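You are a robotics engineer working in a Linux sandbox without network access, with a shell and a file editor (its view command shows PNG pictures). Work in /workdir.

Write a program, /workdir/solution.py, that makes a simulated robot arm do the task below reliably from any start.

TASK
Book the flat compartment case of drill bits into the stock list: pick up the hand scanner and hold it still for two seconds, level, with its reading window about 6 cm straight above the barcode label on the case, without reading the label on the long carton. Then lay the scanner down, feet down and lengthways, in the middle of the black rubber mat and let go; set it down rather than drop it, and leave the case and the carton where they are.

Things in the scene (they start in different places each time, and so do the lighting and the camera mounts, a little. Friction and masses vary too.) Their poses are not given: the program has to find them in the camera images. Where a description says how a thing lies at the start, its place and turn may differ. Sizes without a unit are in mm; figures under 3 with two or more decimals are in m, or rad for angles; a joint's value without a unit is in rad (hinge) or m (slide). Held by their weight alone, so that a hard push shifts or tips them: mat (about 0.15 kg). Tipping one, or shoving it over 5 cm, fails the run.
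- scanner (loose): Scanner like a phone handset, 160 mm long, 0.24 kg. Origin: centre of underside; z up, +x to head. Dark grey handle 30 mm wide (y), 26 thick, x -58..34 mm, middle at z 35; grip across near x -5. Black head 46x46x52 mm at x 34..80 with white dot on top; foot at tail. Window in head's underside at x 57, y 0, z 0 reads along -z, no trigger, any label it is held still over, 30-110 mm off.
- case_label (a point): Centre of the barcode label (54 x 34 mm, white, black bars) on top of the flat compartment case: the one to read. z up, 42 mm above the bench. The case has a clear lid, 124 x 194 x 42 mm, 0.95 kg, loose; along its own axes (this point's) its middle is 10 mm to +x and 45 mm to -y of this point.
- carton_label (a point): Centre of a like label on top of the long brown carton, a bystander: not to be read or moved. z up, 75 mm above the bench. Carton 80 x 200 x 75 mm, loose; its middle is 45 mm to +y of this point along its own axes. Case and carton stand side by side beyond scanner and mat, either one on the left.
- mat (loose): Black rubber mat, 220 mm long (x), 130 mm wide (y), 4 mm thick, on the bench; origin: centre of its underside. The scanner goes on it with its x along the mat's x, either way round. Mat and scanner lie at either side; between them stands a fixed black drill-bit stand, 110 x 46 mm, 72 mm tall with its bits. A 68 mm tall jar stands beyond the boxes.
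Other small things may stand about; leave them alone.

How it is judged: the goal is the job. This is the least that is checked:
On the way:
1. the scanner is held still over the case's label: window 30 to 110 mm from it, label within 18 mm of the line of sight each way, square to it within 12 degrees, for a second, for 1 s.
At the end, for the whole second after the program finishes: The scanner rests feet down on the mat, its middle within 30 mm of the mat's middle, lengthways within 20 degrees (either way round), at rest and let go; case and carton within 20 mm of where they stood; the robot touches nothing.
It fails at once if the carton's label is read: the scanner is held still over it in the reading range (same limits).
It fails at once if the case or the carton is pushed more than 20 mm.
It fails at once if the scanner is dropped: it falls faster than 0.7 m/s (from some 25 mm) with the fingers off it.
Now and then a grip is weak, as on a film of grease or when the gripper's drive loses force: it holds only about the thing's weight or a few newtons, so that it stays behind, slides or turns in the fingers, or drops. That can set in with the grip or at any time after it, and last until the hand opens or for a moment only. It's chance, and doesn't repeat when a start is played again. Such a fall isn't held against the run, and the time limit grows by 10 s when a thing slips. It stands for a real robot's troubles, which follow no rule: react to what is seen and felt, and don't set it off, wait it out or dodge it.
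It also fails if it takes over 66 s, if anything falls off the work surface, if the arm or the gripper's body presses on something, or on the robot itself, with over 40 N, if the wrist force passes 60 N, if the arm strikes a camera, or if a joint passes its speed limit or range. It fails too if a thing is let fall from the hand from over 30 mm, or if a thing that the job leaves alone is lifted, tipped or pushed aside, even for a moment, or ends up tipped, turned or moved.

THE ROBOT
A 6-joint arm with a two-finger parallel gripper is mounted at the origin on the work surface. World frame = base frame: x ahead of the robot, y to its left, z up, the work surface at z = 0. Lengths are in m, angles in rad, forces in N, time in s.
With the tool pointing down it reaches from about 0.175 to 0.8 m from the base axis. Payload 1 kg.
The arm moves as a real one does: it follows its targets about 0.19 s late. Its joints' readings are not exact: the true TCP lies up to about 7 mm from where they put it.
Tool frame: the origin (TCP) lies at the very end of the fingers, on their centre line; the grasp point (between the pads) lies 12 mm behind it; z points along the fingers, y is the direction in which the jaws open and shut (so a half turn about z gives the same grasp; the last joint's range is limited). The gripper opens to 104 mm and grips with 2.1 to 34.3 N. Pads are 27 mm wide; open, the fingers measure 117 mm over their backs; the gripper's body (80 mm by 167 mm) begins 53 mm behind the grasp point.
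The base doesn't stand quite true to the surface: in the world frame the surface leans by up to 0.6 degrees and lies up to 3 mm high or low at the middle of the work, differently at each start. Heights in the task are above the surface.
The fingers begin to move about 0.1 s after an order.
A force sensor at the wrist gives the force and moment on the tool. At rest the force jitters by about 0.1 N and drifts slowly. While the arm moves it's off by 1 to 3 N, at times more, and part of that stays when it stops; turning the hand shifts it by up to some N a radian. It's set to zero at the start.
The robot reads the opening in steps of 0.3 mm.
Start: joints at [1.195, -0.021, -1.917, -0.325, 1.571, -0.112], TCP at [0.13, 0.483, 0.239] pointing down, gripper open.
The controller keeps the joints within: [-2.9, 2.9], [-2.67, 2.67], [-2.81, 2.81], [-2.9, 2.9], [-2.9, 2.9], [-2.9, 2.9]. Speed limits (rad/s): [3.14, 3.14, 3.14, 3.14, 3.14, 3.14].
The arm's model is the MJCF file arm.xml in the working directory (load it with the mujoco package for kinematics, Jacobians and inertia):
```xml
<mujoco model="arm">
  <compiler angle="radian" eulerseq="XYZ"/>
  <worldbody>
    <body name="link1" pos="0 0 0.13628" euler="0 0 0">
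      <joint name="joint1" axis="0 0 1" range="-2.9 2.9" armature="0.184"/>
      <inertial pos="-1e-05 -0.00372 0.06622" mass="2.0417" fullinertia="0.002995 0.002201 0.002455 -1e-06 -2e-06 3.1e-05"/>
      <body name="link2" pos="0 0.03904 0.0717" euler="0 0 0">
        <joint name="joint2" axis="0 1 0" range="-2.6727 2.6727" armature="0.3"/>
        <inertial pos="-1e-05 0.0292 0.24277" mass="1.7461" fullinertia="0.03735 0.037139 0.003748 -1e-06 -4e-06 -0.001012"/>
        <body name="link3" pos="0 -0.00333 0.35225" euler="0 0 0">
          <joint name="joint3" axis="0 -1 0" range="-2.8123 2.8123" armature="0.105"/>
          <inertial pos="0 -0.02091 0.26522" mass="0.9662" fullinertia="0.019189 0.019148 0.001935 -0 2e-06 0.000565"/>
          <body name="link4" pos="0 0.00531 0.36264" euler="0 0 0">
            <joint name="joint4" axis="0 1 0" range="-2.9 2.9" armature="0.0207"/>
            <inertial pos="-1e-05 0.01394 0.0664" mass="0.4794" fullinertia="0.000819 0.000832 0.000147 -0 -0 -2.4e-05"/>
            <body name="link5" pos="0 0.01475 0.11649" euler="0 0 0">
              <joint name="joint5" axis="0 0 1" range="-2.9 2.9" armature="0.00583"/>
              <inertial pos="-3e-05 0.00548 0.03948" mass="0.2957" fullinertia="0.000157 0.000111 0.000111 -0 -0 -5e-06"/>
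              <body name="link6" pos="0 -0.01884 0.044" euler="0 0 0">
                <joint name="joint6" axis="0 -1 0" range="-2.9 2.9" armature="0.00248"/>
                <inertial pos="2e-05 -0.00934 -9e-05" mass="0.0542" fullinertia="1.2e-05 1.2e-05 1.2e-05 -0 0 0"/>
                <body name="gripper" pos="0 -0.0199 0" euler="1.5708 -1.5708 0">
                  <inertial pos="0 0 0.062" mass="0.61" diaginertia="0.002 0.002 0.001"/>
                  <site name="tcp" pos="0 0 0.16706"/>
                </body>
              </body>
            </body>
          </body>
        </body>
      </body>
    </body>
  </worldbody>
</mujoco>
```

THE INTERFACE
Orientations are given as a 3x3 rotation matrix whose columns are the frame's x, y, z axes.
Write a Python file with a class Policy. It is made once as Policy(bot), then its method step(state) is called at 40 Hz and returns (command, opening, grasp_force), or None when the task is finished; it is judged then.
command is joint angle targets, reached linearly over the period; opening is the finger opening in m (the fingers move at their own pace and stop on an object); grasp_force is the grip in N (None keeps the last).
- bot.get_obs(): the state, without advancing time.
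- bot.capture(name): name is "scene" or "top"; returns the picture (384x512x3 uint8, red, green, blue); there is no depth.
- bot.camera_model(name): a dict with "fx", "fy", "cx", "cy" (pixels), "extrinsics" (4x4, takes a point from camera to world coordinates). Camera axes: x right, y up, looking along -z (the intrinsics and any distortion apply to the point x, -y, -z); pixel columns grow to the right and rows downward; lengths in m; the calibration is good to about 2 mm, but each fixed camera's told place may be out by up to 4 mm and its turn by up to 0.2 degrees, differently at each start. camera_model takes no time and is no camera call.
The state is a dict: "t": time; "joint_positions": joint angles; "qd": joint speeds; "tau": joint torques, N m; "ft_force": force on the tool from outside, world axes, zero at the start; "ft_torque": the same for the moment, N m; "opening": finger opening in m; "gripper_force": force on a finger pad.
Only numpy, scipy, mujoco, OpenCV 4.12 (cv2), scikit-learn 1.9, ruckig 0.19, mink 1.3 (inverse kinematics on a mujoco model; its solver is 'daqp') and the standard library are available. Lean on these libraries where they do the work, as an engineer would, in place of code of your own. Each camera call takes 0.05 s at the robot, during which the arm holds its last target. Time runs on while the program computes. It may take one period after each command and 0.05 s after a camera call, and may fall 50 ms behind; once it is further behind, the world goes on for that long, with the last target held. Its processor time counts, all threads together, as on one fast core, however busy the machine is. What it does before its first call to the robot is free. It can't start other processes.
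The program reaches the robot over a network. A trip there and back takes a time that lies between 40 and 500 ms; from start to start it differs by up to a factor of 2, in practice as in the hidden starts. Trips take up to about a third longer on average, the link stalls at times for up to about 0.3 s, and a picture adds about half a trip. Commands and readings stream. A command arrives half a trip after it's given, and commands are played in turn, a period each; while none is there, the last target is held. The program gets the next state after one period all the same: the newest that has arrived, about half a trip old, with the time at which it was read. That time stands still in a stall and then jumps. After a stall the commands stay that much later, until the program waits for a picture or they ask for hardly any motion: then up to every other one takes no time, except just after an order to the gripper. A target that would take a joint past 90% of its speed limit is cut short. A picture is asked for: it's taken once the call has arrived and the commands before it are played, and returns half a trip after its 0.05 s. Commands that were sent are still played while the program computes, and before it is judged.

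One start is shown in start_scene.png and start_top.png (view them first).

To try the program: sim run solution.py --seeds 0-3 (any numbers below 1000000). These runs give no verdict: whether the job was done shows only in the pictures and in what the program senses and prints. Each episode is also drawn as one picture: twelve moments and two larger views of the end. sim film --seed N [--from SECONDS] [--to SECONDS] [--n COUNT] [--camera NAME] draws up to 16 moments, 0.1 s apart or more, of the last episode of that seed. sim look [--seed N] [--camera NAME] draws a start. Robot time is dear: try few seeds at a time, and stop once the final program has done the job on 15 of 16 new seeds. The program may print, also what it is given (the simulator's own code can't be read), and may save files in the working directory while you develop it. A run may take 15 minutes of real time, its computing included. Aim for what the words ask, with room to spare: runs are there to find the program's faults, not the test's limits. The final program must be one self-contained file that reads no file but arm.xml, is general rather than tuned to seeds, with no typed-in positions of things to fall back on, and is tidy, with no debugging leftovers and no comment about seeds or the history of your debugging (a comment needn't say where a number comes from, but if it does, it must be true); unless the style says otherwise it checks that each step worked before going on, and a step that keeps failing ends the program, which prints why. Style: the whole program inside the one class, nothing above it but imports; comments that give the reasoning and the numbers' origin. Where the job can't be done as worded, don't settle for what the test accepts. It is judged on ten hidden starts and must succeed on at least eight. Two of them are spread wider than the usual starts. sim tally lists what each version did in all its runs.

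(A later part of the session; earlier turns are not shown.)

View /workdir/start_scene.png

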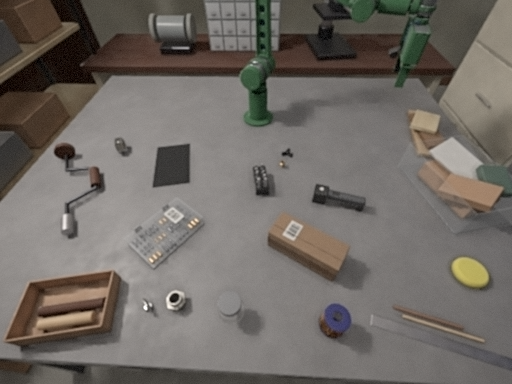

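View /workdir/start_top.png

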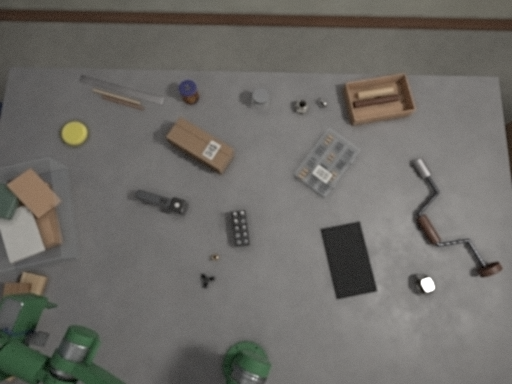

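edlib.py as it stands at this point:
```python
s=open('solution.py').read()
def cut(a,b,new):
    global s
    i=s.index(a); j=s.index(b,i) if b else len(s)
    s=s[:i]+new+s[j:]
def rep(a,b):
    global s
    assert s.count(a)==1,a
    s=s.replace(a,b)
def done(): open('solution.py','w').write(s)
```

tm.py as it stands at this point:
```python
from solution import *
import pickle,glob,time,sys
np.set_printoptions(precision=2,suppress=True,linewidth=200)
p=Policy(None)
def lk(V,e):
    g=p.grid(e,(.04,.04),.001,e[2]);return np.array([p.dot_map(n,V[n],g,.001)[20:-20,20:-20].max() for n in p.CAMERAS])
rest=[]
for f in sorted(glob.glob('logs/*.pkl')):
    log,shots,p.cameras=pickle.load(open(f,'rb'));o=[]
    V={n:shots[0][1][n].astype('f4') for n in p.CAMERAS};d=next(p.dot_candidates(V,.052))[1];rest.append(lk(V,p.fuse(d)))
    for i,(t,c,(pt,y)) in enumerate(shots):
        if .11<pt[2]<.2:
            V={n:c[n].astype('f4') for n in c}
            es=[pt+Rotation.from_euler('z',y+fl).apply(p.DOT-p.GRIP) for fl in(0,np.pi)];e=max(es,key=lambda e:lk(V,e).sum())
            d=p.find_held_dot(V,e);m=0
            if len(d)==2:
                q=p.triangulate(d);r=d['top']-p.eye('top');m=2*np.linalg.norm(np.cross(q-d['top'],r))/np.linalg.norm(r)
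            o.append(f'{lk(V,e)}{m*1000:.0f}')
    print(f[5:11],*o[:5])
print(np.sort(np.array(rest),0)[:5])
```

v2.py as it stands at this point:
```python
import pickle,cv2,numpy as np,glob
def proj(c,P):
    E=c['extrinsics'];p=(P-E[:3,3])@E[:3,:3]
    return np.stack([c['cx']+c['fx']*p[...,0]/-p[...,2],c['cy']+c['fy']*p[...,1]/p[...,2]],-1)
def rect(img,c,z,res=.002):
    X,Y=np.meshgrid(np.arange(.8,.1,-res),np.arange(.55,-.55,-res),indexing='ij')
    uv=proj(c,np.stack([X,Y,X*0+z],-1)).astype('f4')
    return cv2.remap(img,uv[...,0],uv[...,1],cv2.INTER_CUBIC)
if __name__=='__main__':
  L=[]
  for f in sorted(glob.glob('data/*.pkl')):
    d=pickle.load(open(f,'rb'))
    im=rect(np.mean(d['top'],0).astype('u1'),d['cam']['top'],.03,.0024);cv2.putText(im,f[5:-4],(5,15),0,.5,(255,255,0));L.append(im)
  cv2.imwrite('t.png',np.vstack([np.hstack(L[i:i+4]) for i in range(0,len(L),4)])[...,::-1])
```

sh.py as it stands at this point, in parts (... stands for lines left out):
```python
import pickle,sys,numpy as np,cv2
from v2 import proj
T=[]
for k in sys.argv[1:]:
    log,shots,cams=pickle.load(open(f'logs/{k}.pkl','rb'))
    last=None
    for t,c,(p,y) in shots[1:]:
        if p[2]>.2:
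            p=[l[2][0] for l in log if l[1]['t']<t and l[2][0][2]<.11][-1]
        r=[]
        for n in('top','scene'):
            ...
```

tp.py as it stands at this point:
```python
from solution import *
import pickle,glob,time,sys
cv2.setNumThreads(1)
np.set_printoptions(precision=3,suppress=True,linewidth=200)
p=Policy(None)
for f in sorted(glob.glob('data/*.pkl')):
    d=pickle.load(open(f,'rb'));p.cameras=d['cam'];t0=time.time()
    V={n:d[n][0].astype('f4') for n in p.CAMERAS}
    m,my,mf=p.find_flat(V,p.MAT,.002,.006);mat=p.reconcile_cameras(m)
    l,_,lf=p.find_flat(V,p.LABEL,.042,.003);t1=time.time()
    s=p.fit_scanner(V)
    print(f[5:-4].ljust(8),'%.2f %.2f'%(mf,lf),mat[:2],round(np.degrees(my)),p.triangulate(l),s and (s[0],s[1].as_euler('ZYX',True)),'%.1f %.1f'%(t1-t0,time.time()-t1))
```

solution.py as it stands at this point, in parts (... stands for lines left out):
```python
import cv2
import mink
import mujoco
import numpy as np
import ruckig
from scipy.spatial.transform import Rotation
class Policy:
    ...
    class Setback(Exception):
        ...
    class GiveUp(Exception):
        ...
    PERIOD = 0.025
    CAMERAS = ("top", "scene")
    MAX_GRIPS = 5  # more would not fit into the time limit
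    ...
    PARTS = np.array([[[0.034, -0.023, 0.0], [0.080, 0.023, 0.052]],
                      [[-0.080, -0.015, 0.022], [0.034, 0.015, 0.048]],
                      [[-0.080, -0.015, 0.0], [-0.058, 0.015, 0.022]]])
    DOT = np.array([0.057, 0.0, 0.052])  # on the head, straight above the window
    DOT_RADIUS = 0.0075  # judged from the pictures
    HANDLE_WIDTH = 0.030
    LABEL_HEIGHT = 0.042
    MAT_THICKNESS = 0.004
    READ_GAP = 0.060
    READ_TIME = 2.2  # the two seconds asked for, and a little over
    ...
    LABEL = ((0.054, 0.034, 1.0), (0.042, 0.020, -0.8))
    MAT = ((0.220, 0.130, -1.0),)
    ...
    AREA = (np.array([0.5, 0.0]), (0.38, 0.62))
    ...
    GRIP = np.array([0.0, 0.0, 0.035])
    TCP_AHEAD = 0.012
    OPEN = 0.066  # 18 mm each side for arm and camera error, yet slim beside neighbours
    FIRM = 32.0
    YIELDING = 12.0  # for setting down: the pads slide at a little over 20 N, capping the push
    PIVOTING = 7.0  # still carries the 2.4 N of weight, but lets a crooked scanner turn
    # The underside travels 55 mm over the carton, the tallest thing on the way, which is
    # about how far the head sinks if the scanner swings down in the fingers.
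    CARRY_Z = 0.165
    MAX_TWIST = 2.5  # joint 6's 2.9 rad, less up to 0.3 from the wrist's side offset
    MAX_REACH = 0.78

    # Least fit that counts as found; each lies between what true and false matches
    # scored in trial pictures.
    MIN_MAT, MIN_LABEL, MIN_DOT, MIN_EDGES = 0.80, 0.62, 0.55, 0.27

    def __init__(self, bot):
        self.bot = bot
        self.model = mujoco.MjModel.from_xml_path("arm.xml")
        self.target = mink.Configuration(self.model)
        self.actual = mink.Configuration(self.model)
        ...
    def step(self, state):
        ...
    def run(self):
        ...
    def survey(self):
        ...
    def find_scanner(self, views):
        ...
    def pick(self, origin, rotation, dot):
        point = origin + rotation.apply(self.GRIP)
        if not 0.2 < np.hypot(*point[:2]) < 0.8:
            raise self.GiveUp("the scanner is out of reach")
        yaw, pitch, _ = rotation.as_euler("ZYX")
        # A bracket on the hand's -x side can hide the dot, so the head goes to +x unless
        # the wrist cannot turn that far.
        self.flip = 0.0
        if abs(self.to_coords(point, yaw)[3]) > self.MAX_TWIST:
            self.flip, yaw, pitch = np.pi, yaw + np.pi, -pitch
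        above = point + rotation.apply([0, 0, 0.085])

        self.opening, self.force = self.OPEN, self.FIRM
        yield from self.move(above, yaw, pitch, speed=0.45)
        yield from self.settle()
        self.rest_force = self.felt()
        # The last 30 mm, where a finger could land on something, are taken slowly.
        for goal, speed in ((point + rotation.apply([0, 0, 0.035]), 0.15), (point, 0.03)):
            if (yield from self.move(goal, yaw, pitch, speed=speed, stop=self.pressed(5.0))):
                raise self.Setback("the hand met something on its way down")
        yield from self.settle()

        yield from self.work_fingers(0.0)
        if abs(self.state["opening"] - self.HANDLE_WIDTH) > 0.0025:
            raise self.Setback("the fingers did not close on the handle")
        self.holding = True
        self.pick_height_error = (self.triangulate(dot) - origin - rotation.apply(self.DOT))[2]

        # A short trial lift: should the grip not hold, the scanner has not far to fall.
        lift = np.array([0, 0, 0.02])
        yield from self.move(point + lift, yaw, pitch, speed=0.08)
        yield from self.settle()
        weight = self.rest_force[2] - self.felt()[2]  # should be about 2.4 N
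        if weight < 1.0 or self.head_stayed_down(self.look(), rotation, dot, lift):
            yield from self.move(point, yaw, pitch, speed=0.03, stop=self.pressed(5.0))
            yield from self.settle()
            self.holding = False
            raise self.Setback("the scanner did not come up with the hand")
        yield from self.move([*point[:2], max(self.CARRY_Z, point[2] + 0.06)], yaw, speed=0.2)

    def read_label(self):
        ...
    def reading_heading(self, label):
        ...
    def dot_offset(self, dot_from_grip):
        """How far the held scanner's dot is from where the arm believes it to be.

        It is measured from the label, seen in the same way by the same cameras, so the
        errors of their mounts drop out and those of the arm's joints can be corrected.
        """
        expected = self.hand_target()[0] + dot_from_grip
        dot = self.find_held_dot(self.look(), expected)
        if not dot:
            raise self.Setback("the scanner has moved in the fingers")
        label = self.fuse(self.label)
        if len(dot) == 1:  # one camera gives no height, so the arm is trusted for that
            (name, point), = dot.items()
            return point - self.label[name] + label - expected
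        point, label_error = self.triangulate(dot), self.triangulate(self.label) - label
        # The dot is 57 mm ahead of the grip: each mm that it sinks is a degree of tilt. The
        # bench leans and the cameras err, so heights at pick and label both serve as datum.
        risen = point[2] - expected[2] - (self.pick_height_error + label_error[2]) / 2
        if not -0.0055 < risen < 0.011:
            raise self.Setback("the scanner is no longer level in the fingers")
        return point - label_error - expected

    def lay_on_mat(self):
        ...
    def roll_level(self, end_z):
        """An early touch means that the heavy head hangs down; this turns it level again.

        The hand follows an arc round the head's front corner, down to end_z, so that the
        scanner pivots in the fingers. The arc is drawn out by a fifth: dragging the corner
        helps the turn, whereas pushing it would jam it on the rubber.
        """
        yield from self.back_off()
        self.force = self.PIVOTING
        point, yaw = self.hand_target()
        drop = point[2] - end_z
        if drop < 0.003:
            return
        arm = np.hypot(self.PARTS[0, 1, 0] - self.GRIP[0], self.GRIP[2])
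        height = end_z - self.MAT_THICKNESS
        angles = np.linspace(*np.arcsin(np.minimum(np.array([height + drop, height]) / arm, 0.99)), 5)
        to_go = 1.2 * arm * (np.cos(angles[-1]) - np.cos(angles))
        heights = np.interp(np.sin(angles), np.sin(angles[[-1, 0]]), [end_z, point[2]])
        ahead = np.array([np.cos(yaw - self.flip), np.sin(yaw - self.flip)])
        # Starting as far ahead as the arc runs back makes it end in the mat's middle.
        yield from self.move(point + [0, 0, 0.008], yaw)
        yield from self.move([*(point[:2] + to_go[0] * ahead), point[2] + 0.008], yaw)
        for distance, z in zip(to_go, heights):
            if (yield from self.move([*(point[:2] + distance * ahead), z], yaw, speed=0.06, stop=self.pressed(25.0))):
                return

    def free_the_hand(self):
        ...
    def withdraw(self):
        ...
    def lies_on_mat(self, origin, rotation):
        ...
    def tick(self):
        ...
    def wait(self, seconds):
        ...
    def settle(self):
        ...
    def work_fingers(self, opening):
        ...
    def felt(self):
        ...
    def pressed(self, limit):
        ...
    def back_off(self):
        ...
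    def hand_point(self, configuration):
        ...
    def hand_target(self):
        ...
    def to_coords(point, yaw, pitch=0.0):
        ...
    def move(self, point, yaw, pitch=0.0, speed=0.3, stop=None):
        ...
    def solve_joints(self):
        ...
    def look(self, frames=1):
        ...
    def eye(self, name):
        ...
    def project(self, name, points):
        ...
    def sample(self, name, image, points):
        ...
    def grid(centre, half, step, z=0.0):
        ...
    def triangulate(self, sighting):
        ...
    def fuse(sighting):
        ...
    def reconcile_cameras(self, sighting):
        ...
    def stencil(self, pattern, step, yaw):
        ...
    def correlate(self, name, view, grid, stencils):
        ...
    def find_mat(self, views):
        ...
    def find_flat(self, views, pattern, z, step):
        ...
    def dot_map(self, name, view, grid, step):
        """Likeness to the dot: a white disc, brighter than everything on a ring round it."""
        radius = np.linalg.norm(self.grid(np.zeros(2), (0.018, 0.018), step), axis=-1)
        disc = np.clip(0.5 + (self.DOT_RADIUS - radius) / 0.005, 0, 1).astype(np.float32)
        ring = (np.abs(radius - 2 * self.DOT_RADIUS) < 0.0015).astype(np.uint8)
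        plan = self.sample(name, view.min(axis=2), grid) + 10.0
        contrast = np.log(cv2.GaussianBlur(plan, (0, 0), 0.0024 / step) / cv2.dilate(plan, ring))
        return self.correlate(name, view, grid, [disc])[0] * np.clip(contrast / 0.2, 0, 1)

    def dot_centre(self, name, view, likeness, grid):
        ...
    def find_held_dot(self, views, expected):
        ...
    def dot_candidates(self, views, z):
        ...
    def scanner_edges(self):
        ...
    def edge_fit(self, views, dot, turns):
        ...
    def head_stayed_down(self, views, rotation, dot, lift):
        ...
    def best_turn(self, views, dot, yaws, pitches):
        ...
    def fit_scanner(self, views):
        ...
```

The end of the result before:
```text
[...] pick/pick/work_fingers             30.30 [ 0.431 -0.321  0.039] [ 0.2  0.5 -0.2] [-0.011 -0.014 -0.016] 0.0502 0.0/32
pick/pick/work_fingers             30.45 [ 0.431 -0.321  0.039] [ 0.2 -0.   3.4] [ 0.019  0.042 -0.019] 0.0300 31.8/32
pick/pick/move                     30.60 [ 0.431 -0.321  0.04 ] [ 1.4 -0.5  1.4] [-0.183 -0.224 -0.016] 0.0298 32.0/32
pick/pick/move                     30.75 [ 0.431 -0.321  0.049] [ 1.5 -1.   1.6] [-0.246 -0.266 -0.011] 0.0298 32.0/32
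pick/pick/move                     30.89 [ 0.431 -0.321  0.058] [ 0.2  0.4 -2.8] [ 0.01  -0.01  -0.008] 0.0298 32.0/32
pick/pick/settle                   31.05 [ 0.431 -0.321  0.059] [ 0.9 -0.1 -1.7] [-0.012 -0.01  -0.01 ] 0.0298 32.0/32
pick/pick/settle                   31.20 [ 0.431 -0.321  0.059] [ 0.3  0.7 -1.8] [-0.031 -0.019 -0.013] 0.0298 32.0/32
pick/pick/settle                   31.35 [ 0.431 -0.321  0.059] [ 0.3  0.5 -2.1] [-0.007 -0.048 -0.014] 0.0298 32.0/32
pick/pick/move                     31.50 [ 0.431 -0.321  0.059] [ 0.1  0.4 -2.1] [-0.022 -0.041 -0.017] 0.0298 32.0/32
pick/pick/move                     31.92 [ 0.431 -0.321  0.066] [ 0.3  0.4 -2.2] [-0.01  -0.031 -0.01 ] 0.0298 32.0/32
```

```bash
cd /workdir; python - <<'E'
from edlib import *
cut("        radius = np.linalg.norm(self.grid(np.zeros(2), (0.018","        plan = self.sample(name, view.min(axis=2), grid) + 10",'''        def radii(half):
            return np.linalg.norm(self.grid(np.zeros(2), (half, half), step), axis=-1)

        # Both patches are small enough to stay on the black head, whatever its turn.
        disc = np.clip(0.5 + (self.DOT_RADIUS - radii(0.014)) / 0.005, 0, 1).astype(np.float32)
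        ring = (np.abs(radii(0.016) - 0.014) < 0.0015).astype(np.uint8)
''')
cut('''        if not dot:
            raise self.Setback("the scanner has moved''',"        point, label_error",'''        if len(dot) < 2:  # one camera alone could not tell a tilt from a shift
            raise self.Setback("the scanner's dot is not where the hand should hold it")
        label = self.fuse(self.label)
''')
rep('''        weight = self.rest_force''','''        weight = self.rest_force''')
rep('''stop=self.pressed(25.0))):
                return''','''stop=self.pressed(15.0))):
                yield from self.back_off()
                return''')
rep("0.80, 0.62, 0.55, 0.27","0.80, 0.62, 0.50, 0.27")
done()
E
python tm.py; OMP_NUM_THREADS=1 python tp.py | cut -c1-150
```

```text
014573 [0.97 0.94]3 [0.97 0.94]3 [0.97 0.94]3 [0.97 0.94]3 [0.97 0.95]4
073006 [0.98 0.98]1 [0.97 0.98]1 [0.97 0.98]0
138546 [0.98 0.97]1 [0.98 0.97]1
194720 [0.96 0.88]1 [0.97 0.9 ]0 [0.97 0.9 ]1
302239 [0.98 0.98]2 [0.97 0.98]2 [0.97 0.98]2
339428 [0.97 0.96]1 [0.97 0.96]1 [0.97 0.96]1
360284 [0.96 0.96]1 [0.96 0.97]1 [0.96 0.97]1
370128 [0.97 0.97]1 [0.97 0.97]1 [0.98 0.97]1
416101 [0.97 0.98]2 [0.98 0.97]2 [0.97 0.97]2
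441291 [0.98 0.96]0 [0.98 0.97]0 [0.97 0.97]0 [0.98 0.97]1 [0.97 0.97]0
510457 [0.97 0.92]4 [0.97 0.91]3
548475 [0.95 0.98]5 [0.95 0.98]5 [0.95 0.98]5 [0.94 0.98]5 [0.95 0.98]5
552163 [0.85 0.84]1 [0.84 0.83]1
562102 [0.79 0.95]2 [0.81 0.96]1 [0.73 0.95]1
635283 [ 0.16 -0.  ]0 [0.95 0.96]1 [0.91 0.96]1 [0.91 0.96]1
645543 [0.98 0.97]1 [0.97 0.97]1 [0.97 0.96]1
692650 [0.97 0.92]0 [0.97 0.93]0 [0.97 0.93]0
754955 [0.96 0.98]2 [0.94 0.98]1 [0.93 0.98]1 [0.92 0.98]1
766079 [0.98 0.96]2 [0.98 0.95]2
826639 [0.98 0.96]0 [0.98 0.96]0 [0.98 0.96]0
910351 [0.98 0.97]1 [0.98 0.96]1 [0.98 0.97]1
929611 [0.94 0.97]0 [0.91 0.97]0 [0.92 0.97]0
935231 [0.96 0.98]0 [0.95 0.98]0
935857 [ 0.92 -0.  ]0 [ 0.95 -0.  ]0 [ 0.95 -0.  ]0
[[0.88 0.86]
 [0.9  0.88]
 [0.96 0.9 ]
 [0.97 0.9 ]
 [0.97 0.91]]
Traceback (most recent call last):
  File "/workdir/tp.py", line 11, in <module>
    s=p.fit_scanner(V)
  File "/workdir/solution.py", line 649, in fit_scanner
    from_mat = Rotation.from_euler("z", -self.mat_yaw).apply(point - self.mat)
                                         ^^^^^^^^^^^^
AttributeError: 'Policy' object has no attribute 'mat_yaw'
```

```bash
cd /workdir; sed -i 's/mat=p.reconcile_cameras(m)/mat=p.mat=p.reconcile_cameras(m);p.mat_yaw=my/' tp.py; OMP_NUM_THREADS=1 python tp.py | cut -c1-150; python - <<'E'
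import pickle,numpy as np,cv2
from v2 import proj
T=[]
for k in('562102','552163','635283','826639','014573','929611'):
    log,shots,cams=pickle.load(open(f'logs/{k}.pkl','rb'))
    t,c,(p,y)=[s for s in shots if .11<s[2][0][2]<.2][-1]
    T.append(np.hstack([cv2.resize(cv2.getRectSubPix(c[n],(80,80),tuple(proj(cams[n],p))),(400,400),interpolation=cv2.INTER_CUBIC) for n in c]));print(k,p,y-np.arctan2(p[1],p[0]))
cv2.imwrite('t.png',(np.vstack([np.hstack(T[i:i+2]) for i in(0,2,4)])[...,::-1]*1.4).clip(0,255).astype('u1'))
E
```

View /workdir/t.png

```text
g0       0.99 0.87 [ 0.5  -0.31] -3 [ 0.651 -0.1    0.044] (array([0.497, 0.243, 0.   ]), array([68.,  0.,  0.])) 0.4 1.2
g014573  0.98 0.84 [0.508 0.258] 171 [ 0.606 -0.208  0.041] (array([ 0.356, -0.243,  0.   ]), array([-164.,    0.,    0.])) 0.3 1.2
g073006  0.97 0.86 [ 0.48 -0.16] 6 [0.676 0.097 0.044] (array([0.506, 0.308, 0.   ]), array([22.,  0.,  0.])) 0.3 1.1
g1       0.98 0.83 [0.512 0.4  ] 7 [0.66  0.208 0.038] (array([ 0.381, -0.357,  0.   ]), array([-146.,    0.,    0.])) 0.3 1.2
g138546  0.97 0.84 [0.483 0.281] 10 [ 0.581 -0.127  0.041] (array([ 0.365, -0.358,  0.   ]), array([12.,  0.,  0.])) 0.4 1.2
g194720  0.98 0.84 [ 0.331 -0.332] 2 [ 0.66  -0.021  0.047] (array([0.44 , 0.238, 0.   ]), array([-78.,   0.,   0.])) 0.3 1.2
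g2       0.98 0.86 [ 0.421 -0.201] 170 [0.702 0.051 0.047] (array([0.478, 0.172, 0.   ]), array([-140.,    0.,    0.])) 0.3 1.1
g3       0.99 0.84 [0.413 0.296] 167 [ 0.603 -0.071  0.042] (array([ 0.474, -0.233,  0.   ]), array([126.,   0.,   0.])) 0.3 1.2
g302239  0.98 0.85 [ 0.371 -0.224] 14 [0.691 0.176 0.044] (array([0.446, 0.267, 0.   ]), array([70.,  0.,  0.])) 0.4 1.2
g339428  0.95 0.86 [0.434 0.18 ] -4 [ 0.684 -0.148  0.042] (array([ 0.487, -0.27 ,  0.   ]), array([-154.,    0.,    0.])) 0.3 1.2
g360284  0.99 0.84 [ 0.492 -0.263] 167 [0.693 0.148 0.047] (array([0.421, 0.118, 0.   ]), array([148.,   0.,   0.])) 0.4 1.2
g370128  0.98 0.83 [0.394 0.229] -4 [0.615 0.208 0.045] (array([ 0.38 , -0.183,  0.   ]), array([102.,   0.,   0.])) 0.3 1.2
g416101  0.99 0.84 [ 0.492 -0.161] 10 [0.704 0.086 0.042] (array([0.48 , 0.125, 0.   ]), array([-34.,   0.,   0.])) 0.3 1.2
g441291  0.99 0.84 [ 0.319 -0.359] 12 [ 0.614 -0.189  0.042] (array([0.415, 0.358, 0.   ]), array([100.,   0.,   0.])) 0.4 1.2
g510457  0.97 0.79 [0.471 0.275] 170 [ 0.58  -0.261  0.043] (array([ 0.361, -0.3  ,  0.   ]), array([-10.,   0.,   0.])) 0.3 1.2
g548475  0.99 0.85 [ 0.35  -0.367] 172 [0.65  0.231 0.05 ] (array([0.527, 0.174, 0.   ]), array([-80.,   0.,   0.])) 0.3 1.1
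g552163  0.96 0.81 [0.508 0.307] 170 [ 0.493 -0.174  0.04 ] (array([ 0.342, -0.283,  0.   ]), array([154.,   0.,   0.])) 0.3 1.2
g562102  0.99 0.82 [ 0.38  -0.317] 166 [0.638 0.076 0.042] (array([0.388, 0.353, 0.   ]), array([-174.,    0.,    0.])) 0.4 1.1
g635283  0.97 0.87 [ 0.442 -0.329] 168 [0.618 0.292 0.048] (array([0.392, 0.358, 0.   ]), array([-138.,    0.,    0.])) 0.3 1.2
g645543  0.98 0.82 [0.267 0.323] 8 [0.517 0.184 0.041] (array([ 0.357, -0.372, -0.   ]), array([-118.,    0.,    0.])) 0.3 1.1
g692650  0.98 0.84 [0.419 0.244] 3 [0.599 0.137 0.042] (array([ 0.505, -0.308,  0.   ]), array([-12.,   0.,   0.])) 0.3 1.1
g754955  0.99 0.86 [0.38  0.231] 168 [0.714 0.073 0.04 ] (array([ 0.472, -0.237,  0.   ]), array([172.,   0.,   0.])) 0.3 1.1
g766079  0.95 0.85 [0.418 0.273] -4 [ 0.648 -0.036  0.042] (array([ 0.361, -0.28 ,  0.   ]), array([-56.,   0.,   0.])) 0.3 1.2
g826639  0.99 0.85 [ 0.314 -0.327] 10 [ 0.514 -0.192  0.041] (array([0.415, 0.319, 0.   ]), array([160.,   0.,   0.])) 0.3 1.2
g910351  0.98 0.84 [ 0.4   -0.314] 2 [ 0.553 -0.049  0.045] (array([0.417, 0.29 , 0.   ]), array([6., 0., 0.])) 0.4 1.2
g929611  0.97 0.86 [ 0.453 -0.275] 168 [0.597 0.216 0.042] (array([0.328, 0.299, 0.   ]), array([-132.,    0.,    0.])) 0.3 1.1
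g935231  0.97 0.85 [0.468 0.272] 172 [ 0.67  -0.069  0.044] (array([ 0.47 , -0.148,  0.   ]), array([-38.,   0.,   0.])) 0.4 1.2
g935857  0.99 0.84 [ 0.376 -0.329] 9 [0.528 0.08  0.043] (array([0.382, 0.234, 0.   ]), array([-22.,   0.,   0.])) 0.3 1.1
562102 [0.61399906 0.12873918 0.13672584] 1.7533224284449407
552163 [ 0.46103045 -0.22191504  0.13392183] -1.732749413111185
635283 [0.58193129 0.33166644 0.14327674] 1.7678622300404694
826639 [ 0.48094522 -0.23850352  0.13636267] 1.4029398366693304
014573 [ 0.57512634 -0.25470877  0.13304743] 1.387109205445647
929611 [0.56036565 0.26627965 0.13659192] 1.7448784388062923
```

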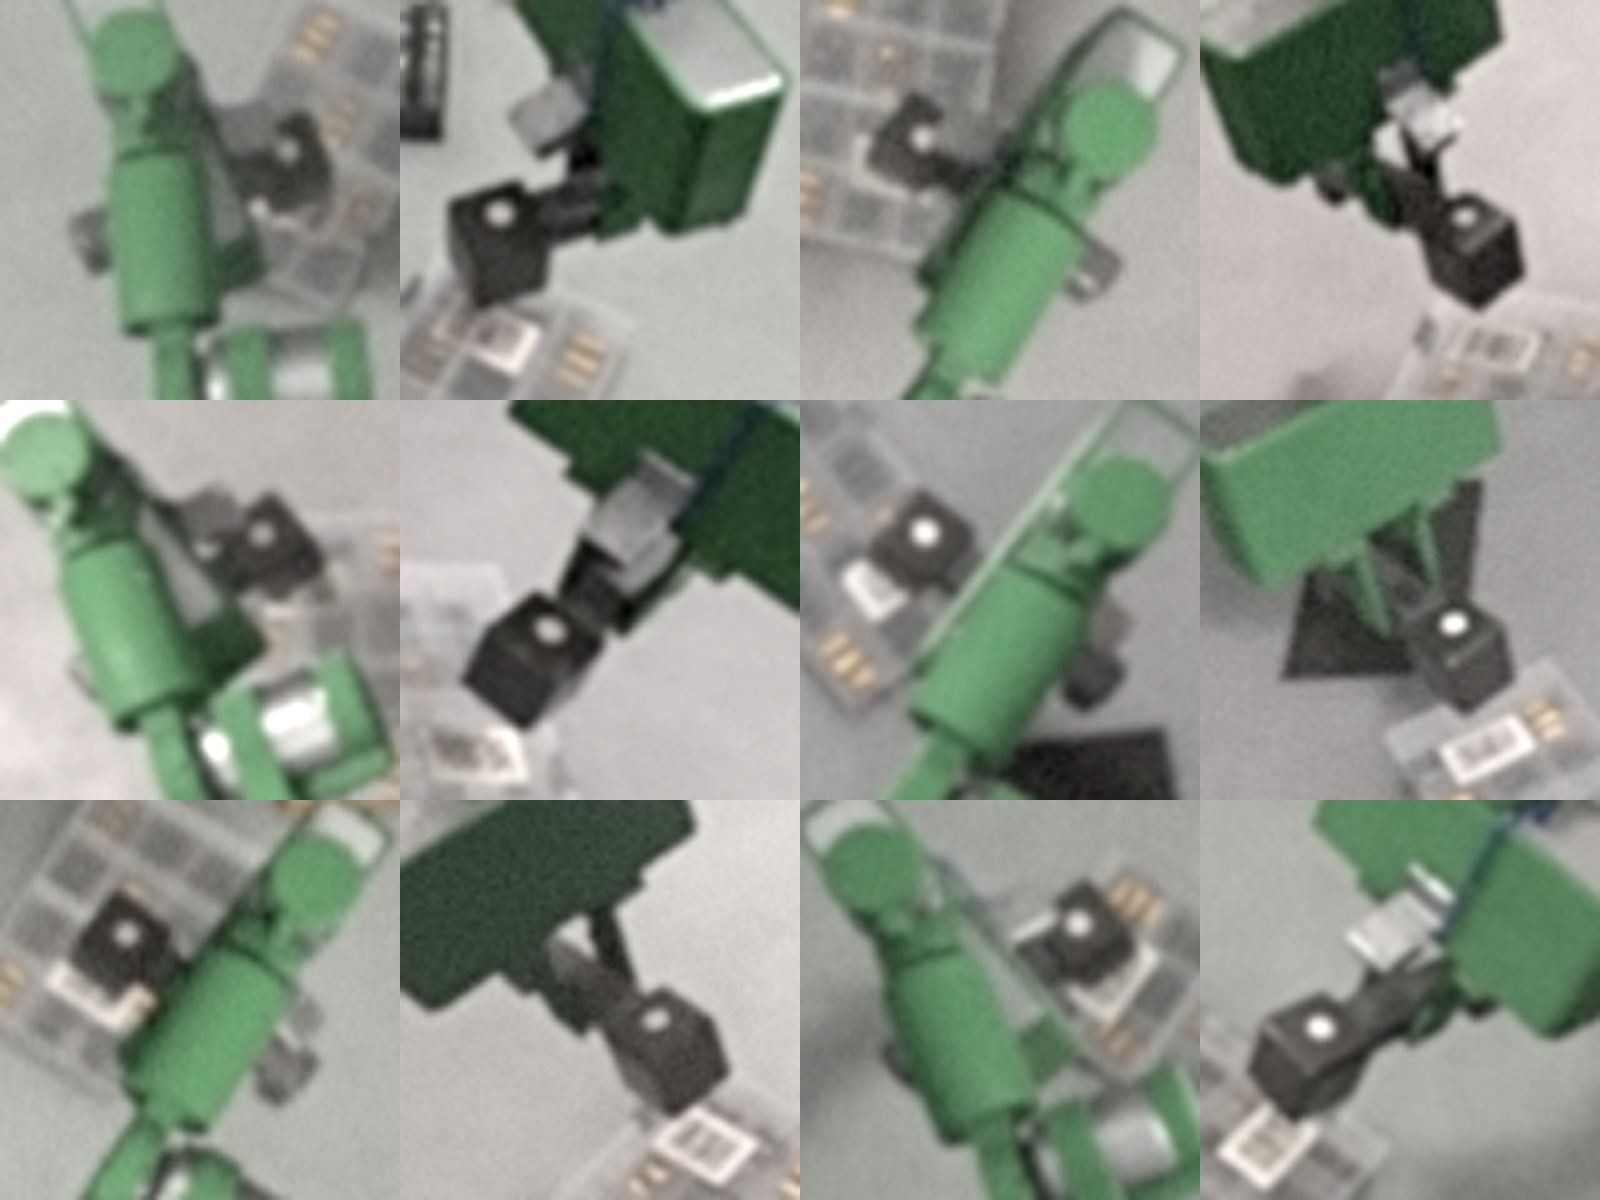

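```bash
cd /workdir; python - <<'E'
from edlib import *
rep("    MAX_TWIST = 2.5  # joint 6's 2.9 rad, less up to 0.3 from the wrist's side offset\n    MAX_REACH = 0.78\n",
"""    MAX_JOINT6 = 2.8  # 0.1 rad short of its stop
    SIDE_OFFSET = 0.056  # of the hand from the base axis, summed from arm.xml
    MAX_REACH = 0.78  # 20 mm short of the arm's limit
""")
rep('''        if abs(self.to_coords(point, yaw)[3]) > self.MAX_TWIST:
''','''        radius, _, _, twist, _ = self.to_coords(point, yaw)
        joint6 = -twist - np.arcsin(self.SIDE_OFFSET / radius)
        if abs(joint6) + abs(pitch) / 2 > self.MAX_JOINT6:  # pitching takes some of its range too
''')
done()
E
cat solution.py
```

```text
import cv2
import mink
import mujoco
import numpy as np
import ruckig
from scipy.spatial.transform import Rotation


class Policy:
    """Picks up the scanner, holds it over the case's label and lays it on the mat.

    The job is a generator that yields once per control period. Things are found by
    fitting their known shapes in both cameras. The hand is steered by its grasp point
    and its yaw and pitch, where no pitch means pointing straight down. A "sighting" maps
    a camera's name to a point on that camera's line of sight to a thing.
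    """

    class Setback(Exception):
        """A step did not work; the scanner has to be found and gripped afresh."""

    class GiveUp(Exception):
        """The job cannot go on."""

    PERIOD = 0.025
    CAMERAS = ("top", "scene")
    MAX_GRIPS = 5  # more would not fit into the time limit

    # Shapes from the task. The scanner is three boxes (head, handle, tail foot), each
    # given by its low and high corner.
    PARTS = np.array([[[0.034, -0.023, 0.0], [0.080, 0.023, 0.052]],
                      [[-0.080, -0.015, 0.022], [0.034, 0.015, 0.048]],
                      [[-0.080, -0.015, 0.0], [-0.058, 0.015, 0.022]]])
    DOT = np.array([0.057, 0.0, 0.052])  # on the head, straight above the window
    DOT_RADIUS = 0.0075  # judged from the pictures
    HANDLE_WIDTH = 0.030
    LABEL_HEIGHT = 0.042
    MAT_THICKNESS = 0.004
    READ_GAP = 0.060
    READ_TIME = 2.2  # the two seconds asked for, and a little over
    # Flat patterns as (length, width, brightness) of stacked rectangles. The size of
    # the label's field of bars is judged from the pictures.
    LABEL = ((0.054, 0.034, 1.0), (0.042, 0.020, -0.8))
    MAT = ((0.220, 0.130, -1.0),)
    # Centre and half size of the searched area: the arm's reach ahead of its base.
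    AREA = (np.array([0.5, 0.0]), (0.38, 0.62))

    # The grip, in the scanner's frame. It is 5 mm nearer the head than the task's hint,
    # as the wrist sensor puts the centre of mass near x = +12 mm; the 27 mm pads still
    # clear the head by 20 mm.
    GRIP = np.array([0.0, 0.0, 0.035])
    TCP_AHEAD = 0.012
    OPEN = 0.066  # 18 mm each side for arm and camera error, yet slim beside neighbours
    FIRM = 32.0
    YIELDING = 12.0  # for setting down: the pads slide at a little over 20 N, capping the push
    PIVOTING = 7.0  # still carries the 2.4 N of weight, but lets a crooked scanner turn
    # The underside travels 55 mm over the carton, the tallest thing on the way, which is
    # about how far the head sinks if the scanner swings down in the fingers.
    CARRY_Z = 0.165
    MAX_JOINT6 = 2.8  # 0.1 rad short of its stop
    SIDE_OFFSET = 0.056  # of the hand from the base axis, summed from arm.xml
    MAX_REACH = 0.78  # 20 mm short of the arm's limit

    # Least fit that counts as found; each lies between what true and false matches
    # scored in trial pictures.
    MIN_MAT, MIN_LABEL, MIN_DOT, MIN_EDGES = 0.80, 0.62, 0.50, 0.27

    def __init__(self, bot):
        self.bot = bot
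        self.model = mujoco.MjModel.from_xml_path("arm.xml")
        self.target = mink.Configuration(self.model)
        self.actual = mink.Configuration(self.model)
        self.task = mink.FrameTask("tcp", "site", position_cost=1.0, orientation_cost=0.3)
        self.planner = ruckig.Ruckig(5)
        self.edges = self.scanner_edges()
        self.opening, self.force = self.OPEN, self.FIRM
        self.holding = False
        self.forces = []
        self.job = self.run()

    def step(self, state):
        self.state = state
        self.forces = self.forces[-7:] + [np.array(state["ft_force"])]
        try:
            next(self.job)
        except StopIteration:
            return None
        except self.GiveUp as why:
            print(f"Giving up: {why}")
            return None
        return self.target.q.copy(), self.opening, self.force

    # ------------------------------------------------------------------ the job

    def run(self):
        self.cameras = {name: dict(self.bot.camera_model(name)) for name in self.CAMERAS}
        self.target.update(np.array(self.state["joint_positions"]))
        tcp = self.target.get_transform_frame_to_world("tcp", "site")
        self.coords = self.to_coords(self.hand_point(self.target), tcp.rotation().compute_yaw_radians())
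        self.lookout = self.hand_point(self.target)  # from here the arm hides nothing

        views = yield from self.survey()
        scanner = yield from self.find_scanner(views)
        was_read = False
        for _ in range(self.MAX_GRIPS):
            try:
                yield from self.pick(*scanner)
                if not was_read:
                    yield from self.read_label()
                    was_read = True
                yield from self.lay_on_mat()
            except self.Setback as why:
                print(f"{self.state['t']:.1f} s: {why}")
                yield from self.free_the_hand()
            yield from self.withdraw()
            views = self.look()
            mat, mat_yaw, fit = self.find_mat(views)
            if fit > self.MIN_MAT:  # it is loose, so the scanner may have nudged it
                self.mat, self.mat_yaw = self.fuse(mat), mat_yaw
            scanner = yield from self.find_scanner(views)
            if was_read and self.lies_on_mat(*scanner[:2]):
                print("Done: the label was read and the scanner lies on the mat.")
                return
        left = "the scanner is not on the mat" if was_read else "the label is not read"
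        raise self.GiveUp(f"{left} after {self.MAX_GRIPS} grips")

    def survey(self):
        """Finds the mat and the case's label; returns the pictures that showed them."""
        for frames in (1, 3):
            views = self.look(frames)
            mat, self.mat_yaw, fit = self.find_mat(views)
            missing = "the mat"
            if fit > self.MIN_MAT:
                self.mat = self.reconcile_cameras(mat)
                self.label, _, fit = self.find_flat(views, self.LABEL, self.LABEL_HEIGHT, 0.003)
                missing = "the case's label"
                if fit > self.MIN_LABEL:
                    return views
            yield from self.tick()
        raise self.GiveUp(f"cannot find {missing}")

    def find_scanner(self, views):
        """The resting scanner's (origin, rotation, dot), with a second, cleaner look if needed."""
        found = self.fit_scanner(views)
        if found is None:
            yield from self.wait(0.5)
            found = self.fit_scanner(self.look(3))
        if found is None:
            raise self.GiveUp("cannot find the scanner with its dot upwards")
        return found

    def pick(self, origin, rotation, dot):
        point = origin + rotation.apply(self.GRIP)
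        if not 0.2 < np.hypot(*point[:2]) < 0.8:
            raise self.GiveUp("the scanner is out of reach")
        yaw, pitch, _ = rotation.as_euler("ZYX")
        # A bracket on the hand's -x side can hide the dot, so the head goes to +x unless
        # the wrist cannot turn that far.
        self.flip = 0.0
        radius, _, _, twist, _ = self.to_coords(point, yaw)
        joint6 = -twist - np.arcsin(self.SIDE_OFFSET / radius)
        if abs(joint6) + abs(pitch) / 2 > self.MAX_JOINT6:  # pitching takes some of its range too
            self.flip, yaw, pitch = np.pi, yaw + np.pi, -pitch
        above = point + rotation.apply([0, 0, 0.085])

        self.opening, self.force = self.OPEN, self.FIRM
        yield from self.move(above, yaw, pitch, speed=0.45)
        yield from self.settle()
        self.rest_force = self.felt()
        # The last 30 mm, where a finger could land on something, are taken slowly.
        for goal, speed in ((point + rotation.apply([0, 0, 0.035]), 0.15), (point, 0.03)):
            if (yield from self.move(goal, yaw, pitch, speed=speed, stop=self.pressed(5.0))):
                raise self.Setback("the hand met something on its way down")
        yield from self.settle()

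        yield from self.work_fingers(0.0)
        if abs(self.state["opening"] - self.HANDLE_WIDTH) > 0.0025:
            raise self.Setback("the fingers did not close on the handle")
        self.holding = True
        self.pick_height_error = (self.triangulate(dot) - origin - rotation.apply(self.DOT))[2]

        # A short trial lift: should the grip not hold, the scanner has not far to fall.
        lift = np.array([0, 0, 0.02])
        yield from self.move(point + lift, yaw, pitch, speed=0.08)
        yield from self.settle()
        weight = self.rest_force[2] - self.felt()[2]  # should be about 2.4 N
        if weight < 1.0 or self.head_stayed_down(self.look(), rotation, dot, lift):
            yield from self.move(point, yaw, pitch, speed=0.03, stop=self.pressed(5.0))
            yield from self.settle()
            self.holding = False
            raise self.Setback("the scanner did not come up with the hand")
        yield from self.move([*point[:2], max(self.CARRY_Z, point[2] + 0.06)], yaw, speed=0.2)

    def read_label(self):
        label = self.fuse(self.label)
        heading = self.reading_heading(label)
        yaw = heading + self.flip
        dot_from_grip = Rotation.from_euler("z", heading).apply(self.DOT - self.GRIP)
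        goal = label + [0, 0, self.READ_GAP + self.DOT[2]]  # where the dot has to be

        # The first look is taken at carrying height, where a hanging head clears the case.
        yield from self.move([*(goal - dot_from_grip)[:2], self.CARRY_Z], yaw)
        yield from self.settle()
        offset = self.dot_offset(dot_from_grip)
        for _ in range(3):
            yield from self.move(goal - dot_from_grip - offset, yaw, speed=0.1)
            yield from self.settle()
            aimed_with, offset = offset, self.dot_offset(dot_from_grip)
            if np.linalg.norm(offset - aimed_with) < 0.005:
                # The hold counts only if the aim is still good when it ends.
                yield from self.wait(self.READ_TIME)
                offset = self.dot_offset(dot_from_grip)
                if np.linalg.norm(offset - aimed_with) < 0.007:
                    return
        raise self.Setback("the window does not stay over the label")

    def reading_heading(self, label):
        """Head sideways, towards the top camera: then the hand hides the dot from neither camera.

        For a far label the head swings outwards instead, to spare the arm's reach.
        """
        azimuth = np.arctan2(label[1], label[0])
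        side = -1.0 if azimuth > -0.1 else 1.0  # the wrist's side offset shifts the divide
        for swing in (1.3, 1.0, 0.7):
            heading = azimuth + side * swing
            hand = label - Rotation.from_euler("z", heading).apply(self.DOT - self.GRIP)
            if np.hypot(*hand[:2]) < self.MAX_REACH:
                break
        return heading

    def dot_offset(self, dot_from_grip):
        """How far the held scanner's dot is from where the arm believes it to be.

        It is measured from the label, seen in the same way by the same cameras, so the
        errors of their mounts drop out and those of the arm's joints can be corrected.
        """
        expected = self.hand_target()[0] + dot_from_grip
        dot = self.find_held_dot(self.look(), expected)
        if len(dot) < 2:  # one camera alone could not tell a tilt from a shift
            raise self.Setback("the scanner's dot is not where the hand should hold it")
        label = self.fuse(self.label)
        point, label_error = self.triangulate(dot), self.triangulate(self.label) - label
        # The dot is 57 mm ahead of the grip: each mm that it sinks is a degree of tilt. The
        # bench leans and the cameras err, so heights at pick and label both serve as datum.
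        risen = point[2] - expected[2] - (self.pick_height_error + label_error[2]) / 2
        if not -0.0055 < risen < 0.011:
            raise self.Setback("the scanner is no longer level in the fingers")
        return point - label_error - expected

    def lay_on_mat(self):
        yaw = self.mat_yaw  # either way round will do; this keeps the wrist in mid-range
        if abs(self.to_coords(self.mat, yaw)[3]) > np.pi / 2:
            yaw += np.pi
        point, old_yaw = self.hand_target()
        yield from self.move([*point[:2], max(point[2], self.CARRY_Z)], old_yaw)
        yield from self.move([*self.mat[:2], self.CARRY_Z], yaw)
        rest_z = self.MAT_THICKNESS + self.GRIP[2]

        # Even a scanner that has swung down in the fingers clears the mat from this height.
        yield from self.move([*self.mat[:2], rest_z + 0.07], yaw)
        self.force = self.YIELDING
        yield from self.settle()
        self.rest_force = self.felt()
        if (yield from self.move([*self.mat[:2], rest_z + 0.013], yaw, speed=0.04, stop=self.pressed(4.0))):
            yield from self.roll_level(rest_z + 0.010)
        yield from self.settle()
        # Arm and bench together can be about 12 mm off. That stretch is crept through, as
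        # the arm runs some 0.3 s behind and was measured to push with up to 8 N per mm.
        # A weak grip slides before the touch is felt, but by the end of the stroke the
        # scanner is down in any case; the cameras check the result afterwards.
        point, _ = self.hand_target()
        yield from self.move([*point[:2], rest_z - 0.014], yaw, speed=0.006, stop=self.pressed(4.5))
        yield from self.back_off()
        self.holding = False
        yield from self.work_fingers(self.OPEN)

    def roll_level(self, end_z):
        """An early touch means that the heavy head hangs down; this turns it level again.

        The hand follows an arc round the head's front corner, down to end_z, so that the
        scanner pivots in the fingers. The arc is drawn out by a fifth: dragging the corner
        helps the turn, whereas pushing it would jam it on the rubber.
        """
        yield from self.back_off()
        self.force = self.PIVOTING
        point, yaw = self.hand_target()
        drop = point[2] - end_z
        if drop < 0.003:
            return
        arm = np.hypot(self.PARTS[0, 1, 0] - self.GRIP[0], self.GRIP[2])
        height = end_z - self.MAT_THICKNESS
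        angles = np.linspace(*np.arcsin(np.minimum(np.array([height + drop, height]) / arm, 0.99)), 5)
        to_go = 1.2 * arm * (np.cos(angles[-1]) - np.cos(angles))
        heights = np.interp(np.sin(angles), np.sin(angles[[-1, 0]]), [end_z, point[2]])
        ahead = np.array([np.cos(yaw - self.flip), np.sin(yaw - self.flip)])
        # Starting as far ahead as the arc runs back makes it end in the mat's middle.
        yield from self.move(point + [0, 0, 0.008], yaw)
        yield from self.move([*(point[:2] + to_go[0] * ahead), point[2] + 0.008], yaw)
        for distance, z in zip(to_go, heights):
            if (yield from self.move([*(point[:2] + distance * ahead), z], yaw, speed=0.06, stop=self.pressed(15.0))):
                yield from self.back_off()
                return
< truncated lines 302-400 >
... for t in np.arange(self.PERIOD, path.duration + self.PERIOD, self.PERIOD):
            self.coords = np.array(path.at_time(min(t, path.duration))[0])
            self.solve_joints()
            yield from self.tick()
            if stop is not None and stop():
                return True
        return False

    def solve_joints(self):
        point, yaw = self.hand_target()
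        turn = Rotation.from_euler("ZYX", [yaw, self.coords[4], np.pi]).as_matrix()
        self.task.set_target(mink.SE3.from_rotation_and_translation(
            mink.SO3.from_matrix(turn), point + self.TCP_AHEAD * turn[:, 2]))
        for _ in range(2):  # the last solution is close, so two Newton steps are plenty
            self.target.integrate_inplace(mink.solve_ik(self.target, [self.task], 1.0, "daqp", 1e-5), 1.0)

    # ------------------------------------------------------------------ camera geometry

    def look(self, frames=1):
        return {name: np.mean([self.bot.capture(name) for _ in range(frames)], axis=0, dtype=np.float32)
                for name in self.CAMERAS}

    def eye(self, name):
        return self.cameras[name]["extrinsics"][:3, 3]

    def project(self, name, points):
        camera = self.cameras[name]
        p = (points - self.eye(name)) @ camera["extrinsics"][:3, :3]
        return np.stack([camera["cx"] - camera["fx"] * p[..., 0] / p[..., 2],
                         camera["cy"] + camera["fy"] * p[..., 1] / p[..., 2]], axis=-1)

    def sample(self, name, image, points):
        """The image's values at a 2-D array of world points."""
        pixels = self.project(name, points).astype(np.float32)
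        return cv2.remap(image, pixels, None, cv2.INTER_LINEAR, borderMode=cv2.BORDER_REPLICATE)

    @staticmethod
    def grid(centre, half, step, z=0.0):
        nx, ny = (round(h / step) for h in half)
        xy = np.mgrid[-nx:nx + 1, -ny:ny + 1].transpose(1, 2, 0) * step + centre[:2]
        return np.dstack([xy, np.full(xy.shape[:2], z)])

    def triangulate(self, sighting):
        normal, offset = np.zeros((3, 3)), np.zeros(3)
        for name, point in sighting.items():
            ray = point - self.eye(name)
            across = np.eye(3) - np.outer(ray, ray) / (ray @ ray)
            normal += across
            offset += across @ point
        return np.linalg.solve(normal, offset)

    @staticmethod
    def fuse(sighting):
        """For a thing of known height. The steeper top view suffers less from a wrong one."""
        return 0.6 * sighting["top"] + 0.4 * sighting["scene"]

    def reconcile_cameras(self, sighting):
        """The cameras disagree by up to 13 mm: shifts them to agree on this one thing."""
        agreed = self.fuse(sighting)
        for name in self.CAMERAS:
            pose = np.array(self.cameras[name]["extrinsics"])
            pose[:3, 3] += agreed - sighting[name]
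            self.cameras[name]["extrinsics"] = pose
        return agreed

    # ------------------------------------------------------------------ mat and label

    def stencil(self, pattern, step, yaw):
        half = np.hypot(*pattern[0][:2]) / 2 + 0.003
        local = np.abs(self.grid(np.zeros(2), (half, half), step) @ Rotation.from_euler("z", yaw).as_matrix())
        blur = max(step, 0.004)  # a little over one pixel on the bench
        return sum(level * np.clip(0.5 + (np.array([length, width]) / 2 - local[..., :2]) / blur, 0, 1).prod(-1)
                   for length, width, level in pattern).astype(np.float32)

    def correlate(self, name, view, grid, stencils):
        """Normalised correlation on a level plane, which lighting hardly changes.

        The darkest colour channel is used, so that only white counts as bright.
        """
        plan = self.sample(name, view.min(axis=2), grid)
        plan = np.pad(plan, len(stencils[0]) // 2, mode="edge")
        return np.array([cv2.matchTemplate(plan, s, cv2.TM_CCOEFF_NORMED) for s in stencils])

    def find_mat(self, views):
        """Its outline includes its sides, so it is matched at half its thickness."""
        return self.find_flat(views, self.MAT, self.MAT_THICKNESS / 2, 0.006)

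    def find_flat(self, views, pattern, z, step):
        """Sighting, yaw and fit of a pattern that lies level at height z.

        Two things rule out the carton's label: being 33 mm higher, it falls on different
        spots of this plane for the two cameras, and it lies amid brown.
        """
        grid = self.grid(*self.AREA, step, z)
        yaws = np.radians(np.arange(0, 180, 10))
        stencils = [self.stencil(pattern, step, yaw) for yaw in yaws]
        slack = np.ones((round(0.009 / step) // 2 * 2 + 3,) * 2, np.uint8)
        fit = np.mean([[cv2.dilate(s, slack) for s in self.correlate(name, views[name], grid, stencils)]
                       for name in self.CAMERAS], axis=0)
        colour = self.sample("top", views["top"], grid)
        brown = (colour[..., 0] > 1.25 * colour[..., 2] + 5.0).astype(np.float32)
        fit[:, cv2.blur(brown, (round(0.08 / step),) * 2) > 0.35] = -1.0
        k, i, j = np.unravel_index(fit.argmax(), fit.shape)

        step = 0.0015
        yaws = yaws[k] + np.radians(np.arange(-7.5, 8, 1.5))
        stencils = [self.stencil(pattern, step, yaw) for yaw in yaws]
        border = len(stencils[0]) // 2
        grid = self.grid(grid[i, j], (border * step + 0.02,) * 2, step, z)
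        sighting, found = {}, []
        for name in self.CAMERAS:
            fit = self.correlate(name, views[name], grid, stencils)[:, border:-border, border:-border]
            k, i, j = np.unravel_index(fit.argmax(), fit.shape)
            sighting[name] = grid[i + border, j + border]
            found.append((yaws[k], fit.max()))
        return sighting, *np.mean(found, axis=0)

    # ------------------------------------------------------------------ scanner

    def dot_map(self, name, view, grid, step):
        """Likeness to the dot: a white disc, brighter than everything on a ring round it."""
        def radii(half):
            return np.linalg.norm(self.grid(np.zeros(2), (half, half), step), axis=-1)

        # Both patches are small enough to stay on the black head, whatever its turn.
        disc = np.clip(0.5 + (self.DOT_RADIUS - radii(0.014)) / 0.005, 0, 1).astype(np.float32)
        ring = (np.abs(radii(0.016) - 0.014) < 0.0015).astype(np.uint8)
        plan = self.sample(name, view.min(axis=2), grid) + 10.0
        contrast = np.log(cv2.GaussianBlur(plan, (0, 0), 0.0024 / step) / cv2.dilate(plan, ring))
        return self.correlate(name, view, grid, [disc])[0] * np.clip(contrast / 0.2, 0, 1)

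    def dot_centre(self, name, view, likeness, grid):
        """The centre of brightness round the likeliest spot: good to a fraction of a pixel."""
        centre = grid[np.unravel_index(likeness.argmax(), likeness.shape)]
        for _ in range(2):
            patch = self.grid(centre, (0.014, 0.014), 0.001, centre[2])
            inside = np.linalg.norm(patch - centre, axis=-1) < 0.014
            level = self.sample(name, view.min(axis=2), patch)[inside]
            weight = np.clip(level - (0.6 * np.median(level) + 0.4 * level.max()), 0, None) + 1e-9
            centre = np.average(patch[inside], axis=0, weights=weight)
        return centre

    def find_held_dot(self, views, expected):
        """Sighting by those cameras that see the dot within 20 mm of where it should be."""
        grid = self.grid(expected, (0.04, 0.04), 0.001, expected[2])
        inner = np.s_[20:-20, 20:-20]
        maps = {name: self.dot_map(name, views[name], grid, 0.001)[inner] for name in self.CAMERAS}
        return {name: self.dot_centre(name, views[name], m, grid[inner])
                for name, m in maps.items() if m.max() > self.MIN_DOT}

    def dot_candidates(self, views, z):
        """The three likeliest dots that both cameras see near height z, as (likeness, sighting)."""
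        step = 0.002
        grid = self.grid(*self.AREA, step, z)
        maps = {name: self.dot_map(name, views[name], grid, step) for name in self.CAMERAS}
        slack = cv2.getStructuringElement(cv2.MORPH_ELLIPSE, (11, 11))
        both = np.mean([cv2.dilate(m, slack) for m in maps.values()], axis=0)
        for _ in range(3):
            i, j = np.unravel_index(both.argmax(), both.shape)
            near = np.s_[max(i - 9, 0):i + 10, max(j - 9, 0):j + 10]
            yield both[i, j], {name: self.dot_centre(name, views[name], m[near], grid[near]) for name, m in maps.items()}
            cv2.circle(both, (int(j), int(i)), 15, -1.0, -1)

    def scanner_edges(self):
        """The boxes' edges in pieces about 24 mm long, each as four points."""
        pieces = []
        for low, high in self.PARTS:
            for axis in range(3):
                count = max(1, round((high - low)[axis] / 0.024))
                along = low[axis] + (high - low)[axis] * (np.arange(4 * count) + 0.5) / (4 * count)
                for first in (low, high):
                    for second in (low, high):
                        line = np.c_[along, np.full_like(along, first[(axis + 1) % 3]),
                                     np.full_like(along, second[(axis + 2) % 3])]
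                        pieces.extend(np.roll(line, axis, axis=1).reshape(count, 4, 3))
        pieces = np.array(pieces)
        foot_top = self.PARTS[2, 1]  # foot and handle meet flush, with no edge to see
        seam = ((pieces[..., 2] == foot_top[2]) & (pieces[..., 0] <= foot_top[0])).all(axis=1)
        return pieces[~seam]

    def edge_fit(self, views, dot, turns):
        """How well the scanner's edges fit the pictures, for each of its turns about the dot.

        Edges are used, not darkness: the scanner's shadow can be as dark as its handle,
        and glare can make it brighter than the bench.
        """
        turns = turns.as_matrix()
        middles = self.edges.mean(axis=1)
        fits = []
        for name, point in dot.items():
            origins = point - turns @ self.DOT
            rays = np.einsum("nji,nj->ni", turns, self.eye(name) - origins)[:, None] - middles
            seen = np.ones(rays.shape[:2], bool)
            for low, high in self.PARTS:  # slab test: is a box between edge and camera?
                a, b = (low + 2e-4 - middles) / rays, (high - 2e-4 - middles) / rays
                enter, leave = np.minimum(a, b).max(-1), np.maximum(a, b).min(-1)
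                seen &= (enter > leave) | (leave < 0)

            view = views[name]
            shade = np.log(view.mean(axis=2) + 10.0)
            arm = view[..., 1] > 1.2 * np.maximum(view[..., 0], view[..., 2]) + 2.0  # it is green
            arm = cv2.dilate(cv2.medianBlur(arm.astype(np.uint8), 3), np.ones((5, 5), np.uint8))
            slope = np.dstack([cv2.Sobel(shade, -1, 1, 0), cv2.Sobel(shade, -1, 0, 1)]) / 8
            slope[arm > 0] = 0.0

            points = self.edges.reshape(-1, 3) @ turns.transpose(0, 2, 1) + origins[:, None]
            slope = self.sample(name, slope, points).reshape(len(turns), -1, 4, 2).mean(axis=2)
            run = self.project(name, points[:, 3::4]) - self.project(name, points[:, ::4])
            length = np.linalg.norm(run, axis=-1) + 1e-6
            across = np.abs(slope[..., 0] * run[..., 1] - slope[..., 1] * run[..., 0]) / length
            along = np.abs((slope * run).sum(-1)) / length
            # Saturating at 10 % per pixel keeps one strong edge from outvoting the rest.
            fits.append(np.average(np.tanh(across / 0.1) - np.tanh(along / 0.1), axis=1, weights=seen * length))
        return np.mean(fits, axis=0)

    def head_stayed_down(self, views, rotation, dot, lift):
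        """Did a weak grip let the scanner pivot in the trial lift? That tilts it by 15 degrees.

        Shutting the fingers may have shifted it sideways, so such shifts are tried too.
        """
        tilts, shifts = (a.ravel() for a in np.meshgrid([0.0, 15.0], np.linspace(-0.012, 0.012, 13)))
        turns = rotation * Rotation.from_euler("y", tilts[:, None], degrees=True)
        lever = self.DOT - self.GRIP
        moved = lift + turns.apply(lever) - rotation.apply(lever) + np.outer(shifts, rotation.apply([0, 1, 0]))
        fit = self.edge_fit(views, {name: point + moved for name, point in dot.items()}, turns)
        # Seen end on, the edges hardly tell; the dot then does, if the hand does not hide it.
        for name, seen in self.find_held_dot(views, self.fuse(dot) + lift / 2).items():
            pixels = np.linalg.norm(self.project(name, dot[name] + moved) - self.project(name, seen), axis=-1)
            fit += 0.1 * np.exp(-(pixels / 2) ** 2)
        return fit[tilts > 0].max() > fit[tilts == 0].max() + 0.04

    def best_turn(self, views, dot, yaws, pitches):
        """(fit, rotation) of the best of all combinations of these angles, in degrees."""
        angles = np.stack(np.meshgrid(yaws, pitches), axis=-1).reshape(-1, 2)
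        turns = Rotation.from_euler("ZY", angles, degrees=True)
        fit = self.edge_fit(views, dot, turns)
        return fit.max(), turns[int(fit.argmax())]

    def fit_scanner(self, views):
        """The resting scanner's (origin, rotation, sighting of its dot), or None.

        It normally stands on bench or mat; after a fall it may lie on a box or lean on one.
        """
        yaws = np.arange(0.0, 360.0, 2.0)
        candidates = [(likeness, *self.best_turn(views, dot, yaws, 0.0), dot)
                      for z in self.DOT[2] + np.array([0.0, 0.025, 0.05, 0.075])
                      for likeness, dot in self.dot_candidates(views, z) if likeness > self.MIN_DOT]
        if not candidates:
            return None
        _, fit, rotation, dot = max(candidates, key=lambda c: c[0] / 2 + c[1])
        point = self.triangulate(dot)
        low = point[2] < self.DOT[2] + 0.018  # too low for the head to be up on a box
        from_mat = Rotation.from_euler("z", -self.mat_yaw).apply(point - self.mat)
        on_mat = (np.abs(from_mat[:2]) < np.array(self.MAT[0][:2]) / 2).all()

        # Leaning on the case tilts it by some 15 degrees, on the carton by some 30. The
        # mat offers nothing to lean on. More freedom always fits a little better, so a
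        # slight gain is not believed.
        leaning = False
        if not (low and on_mat):
            pitches = np.arange(12.0, 37.0, 4.0)
            leaning_fit, leant = self.best_turn(views, dot, yaws, pitches if low else np.r_[-pitches, pitches])
            leaning = leaning_fit > fit + 0.06
        if leaning:
            fit, rotation = leaning_fit, leant
        elif low:  # then its known height is truer than the cameras' measure of it
            z = self.DOT[2] + on_mat * self.MAT_THICKNESS
            point = self.fuse({name: p + (p - self.eye(name)) * (z - p[2]) / (p - self.eye(name))[2]
                               for name, p in dot.items()})
        if fit < self.MIN_EDGES:
            return None
        return point - rotation.apply(self.DOT), rotation, dot
```

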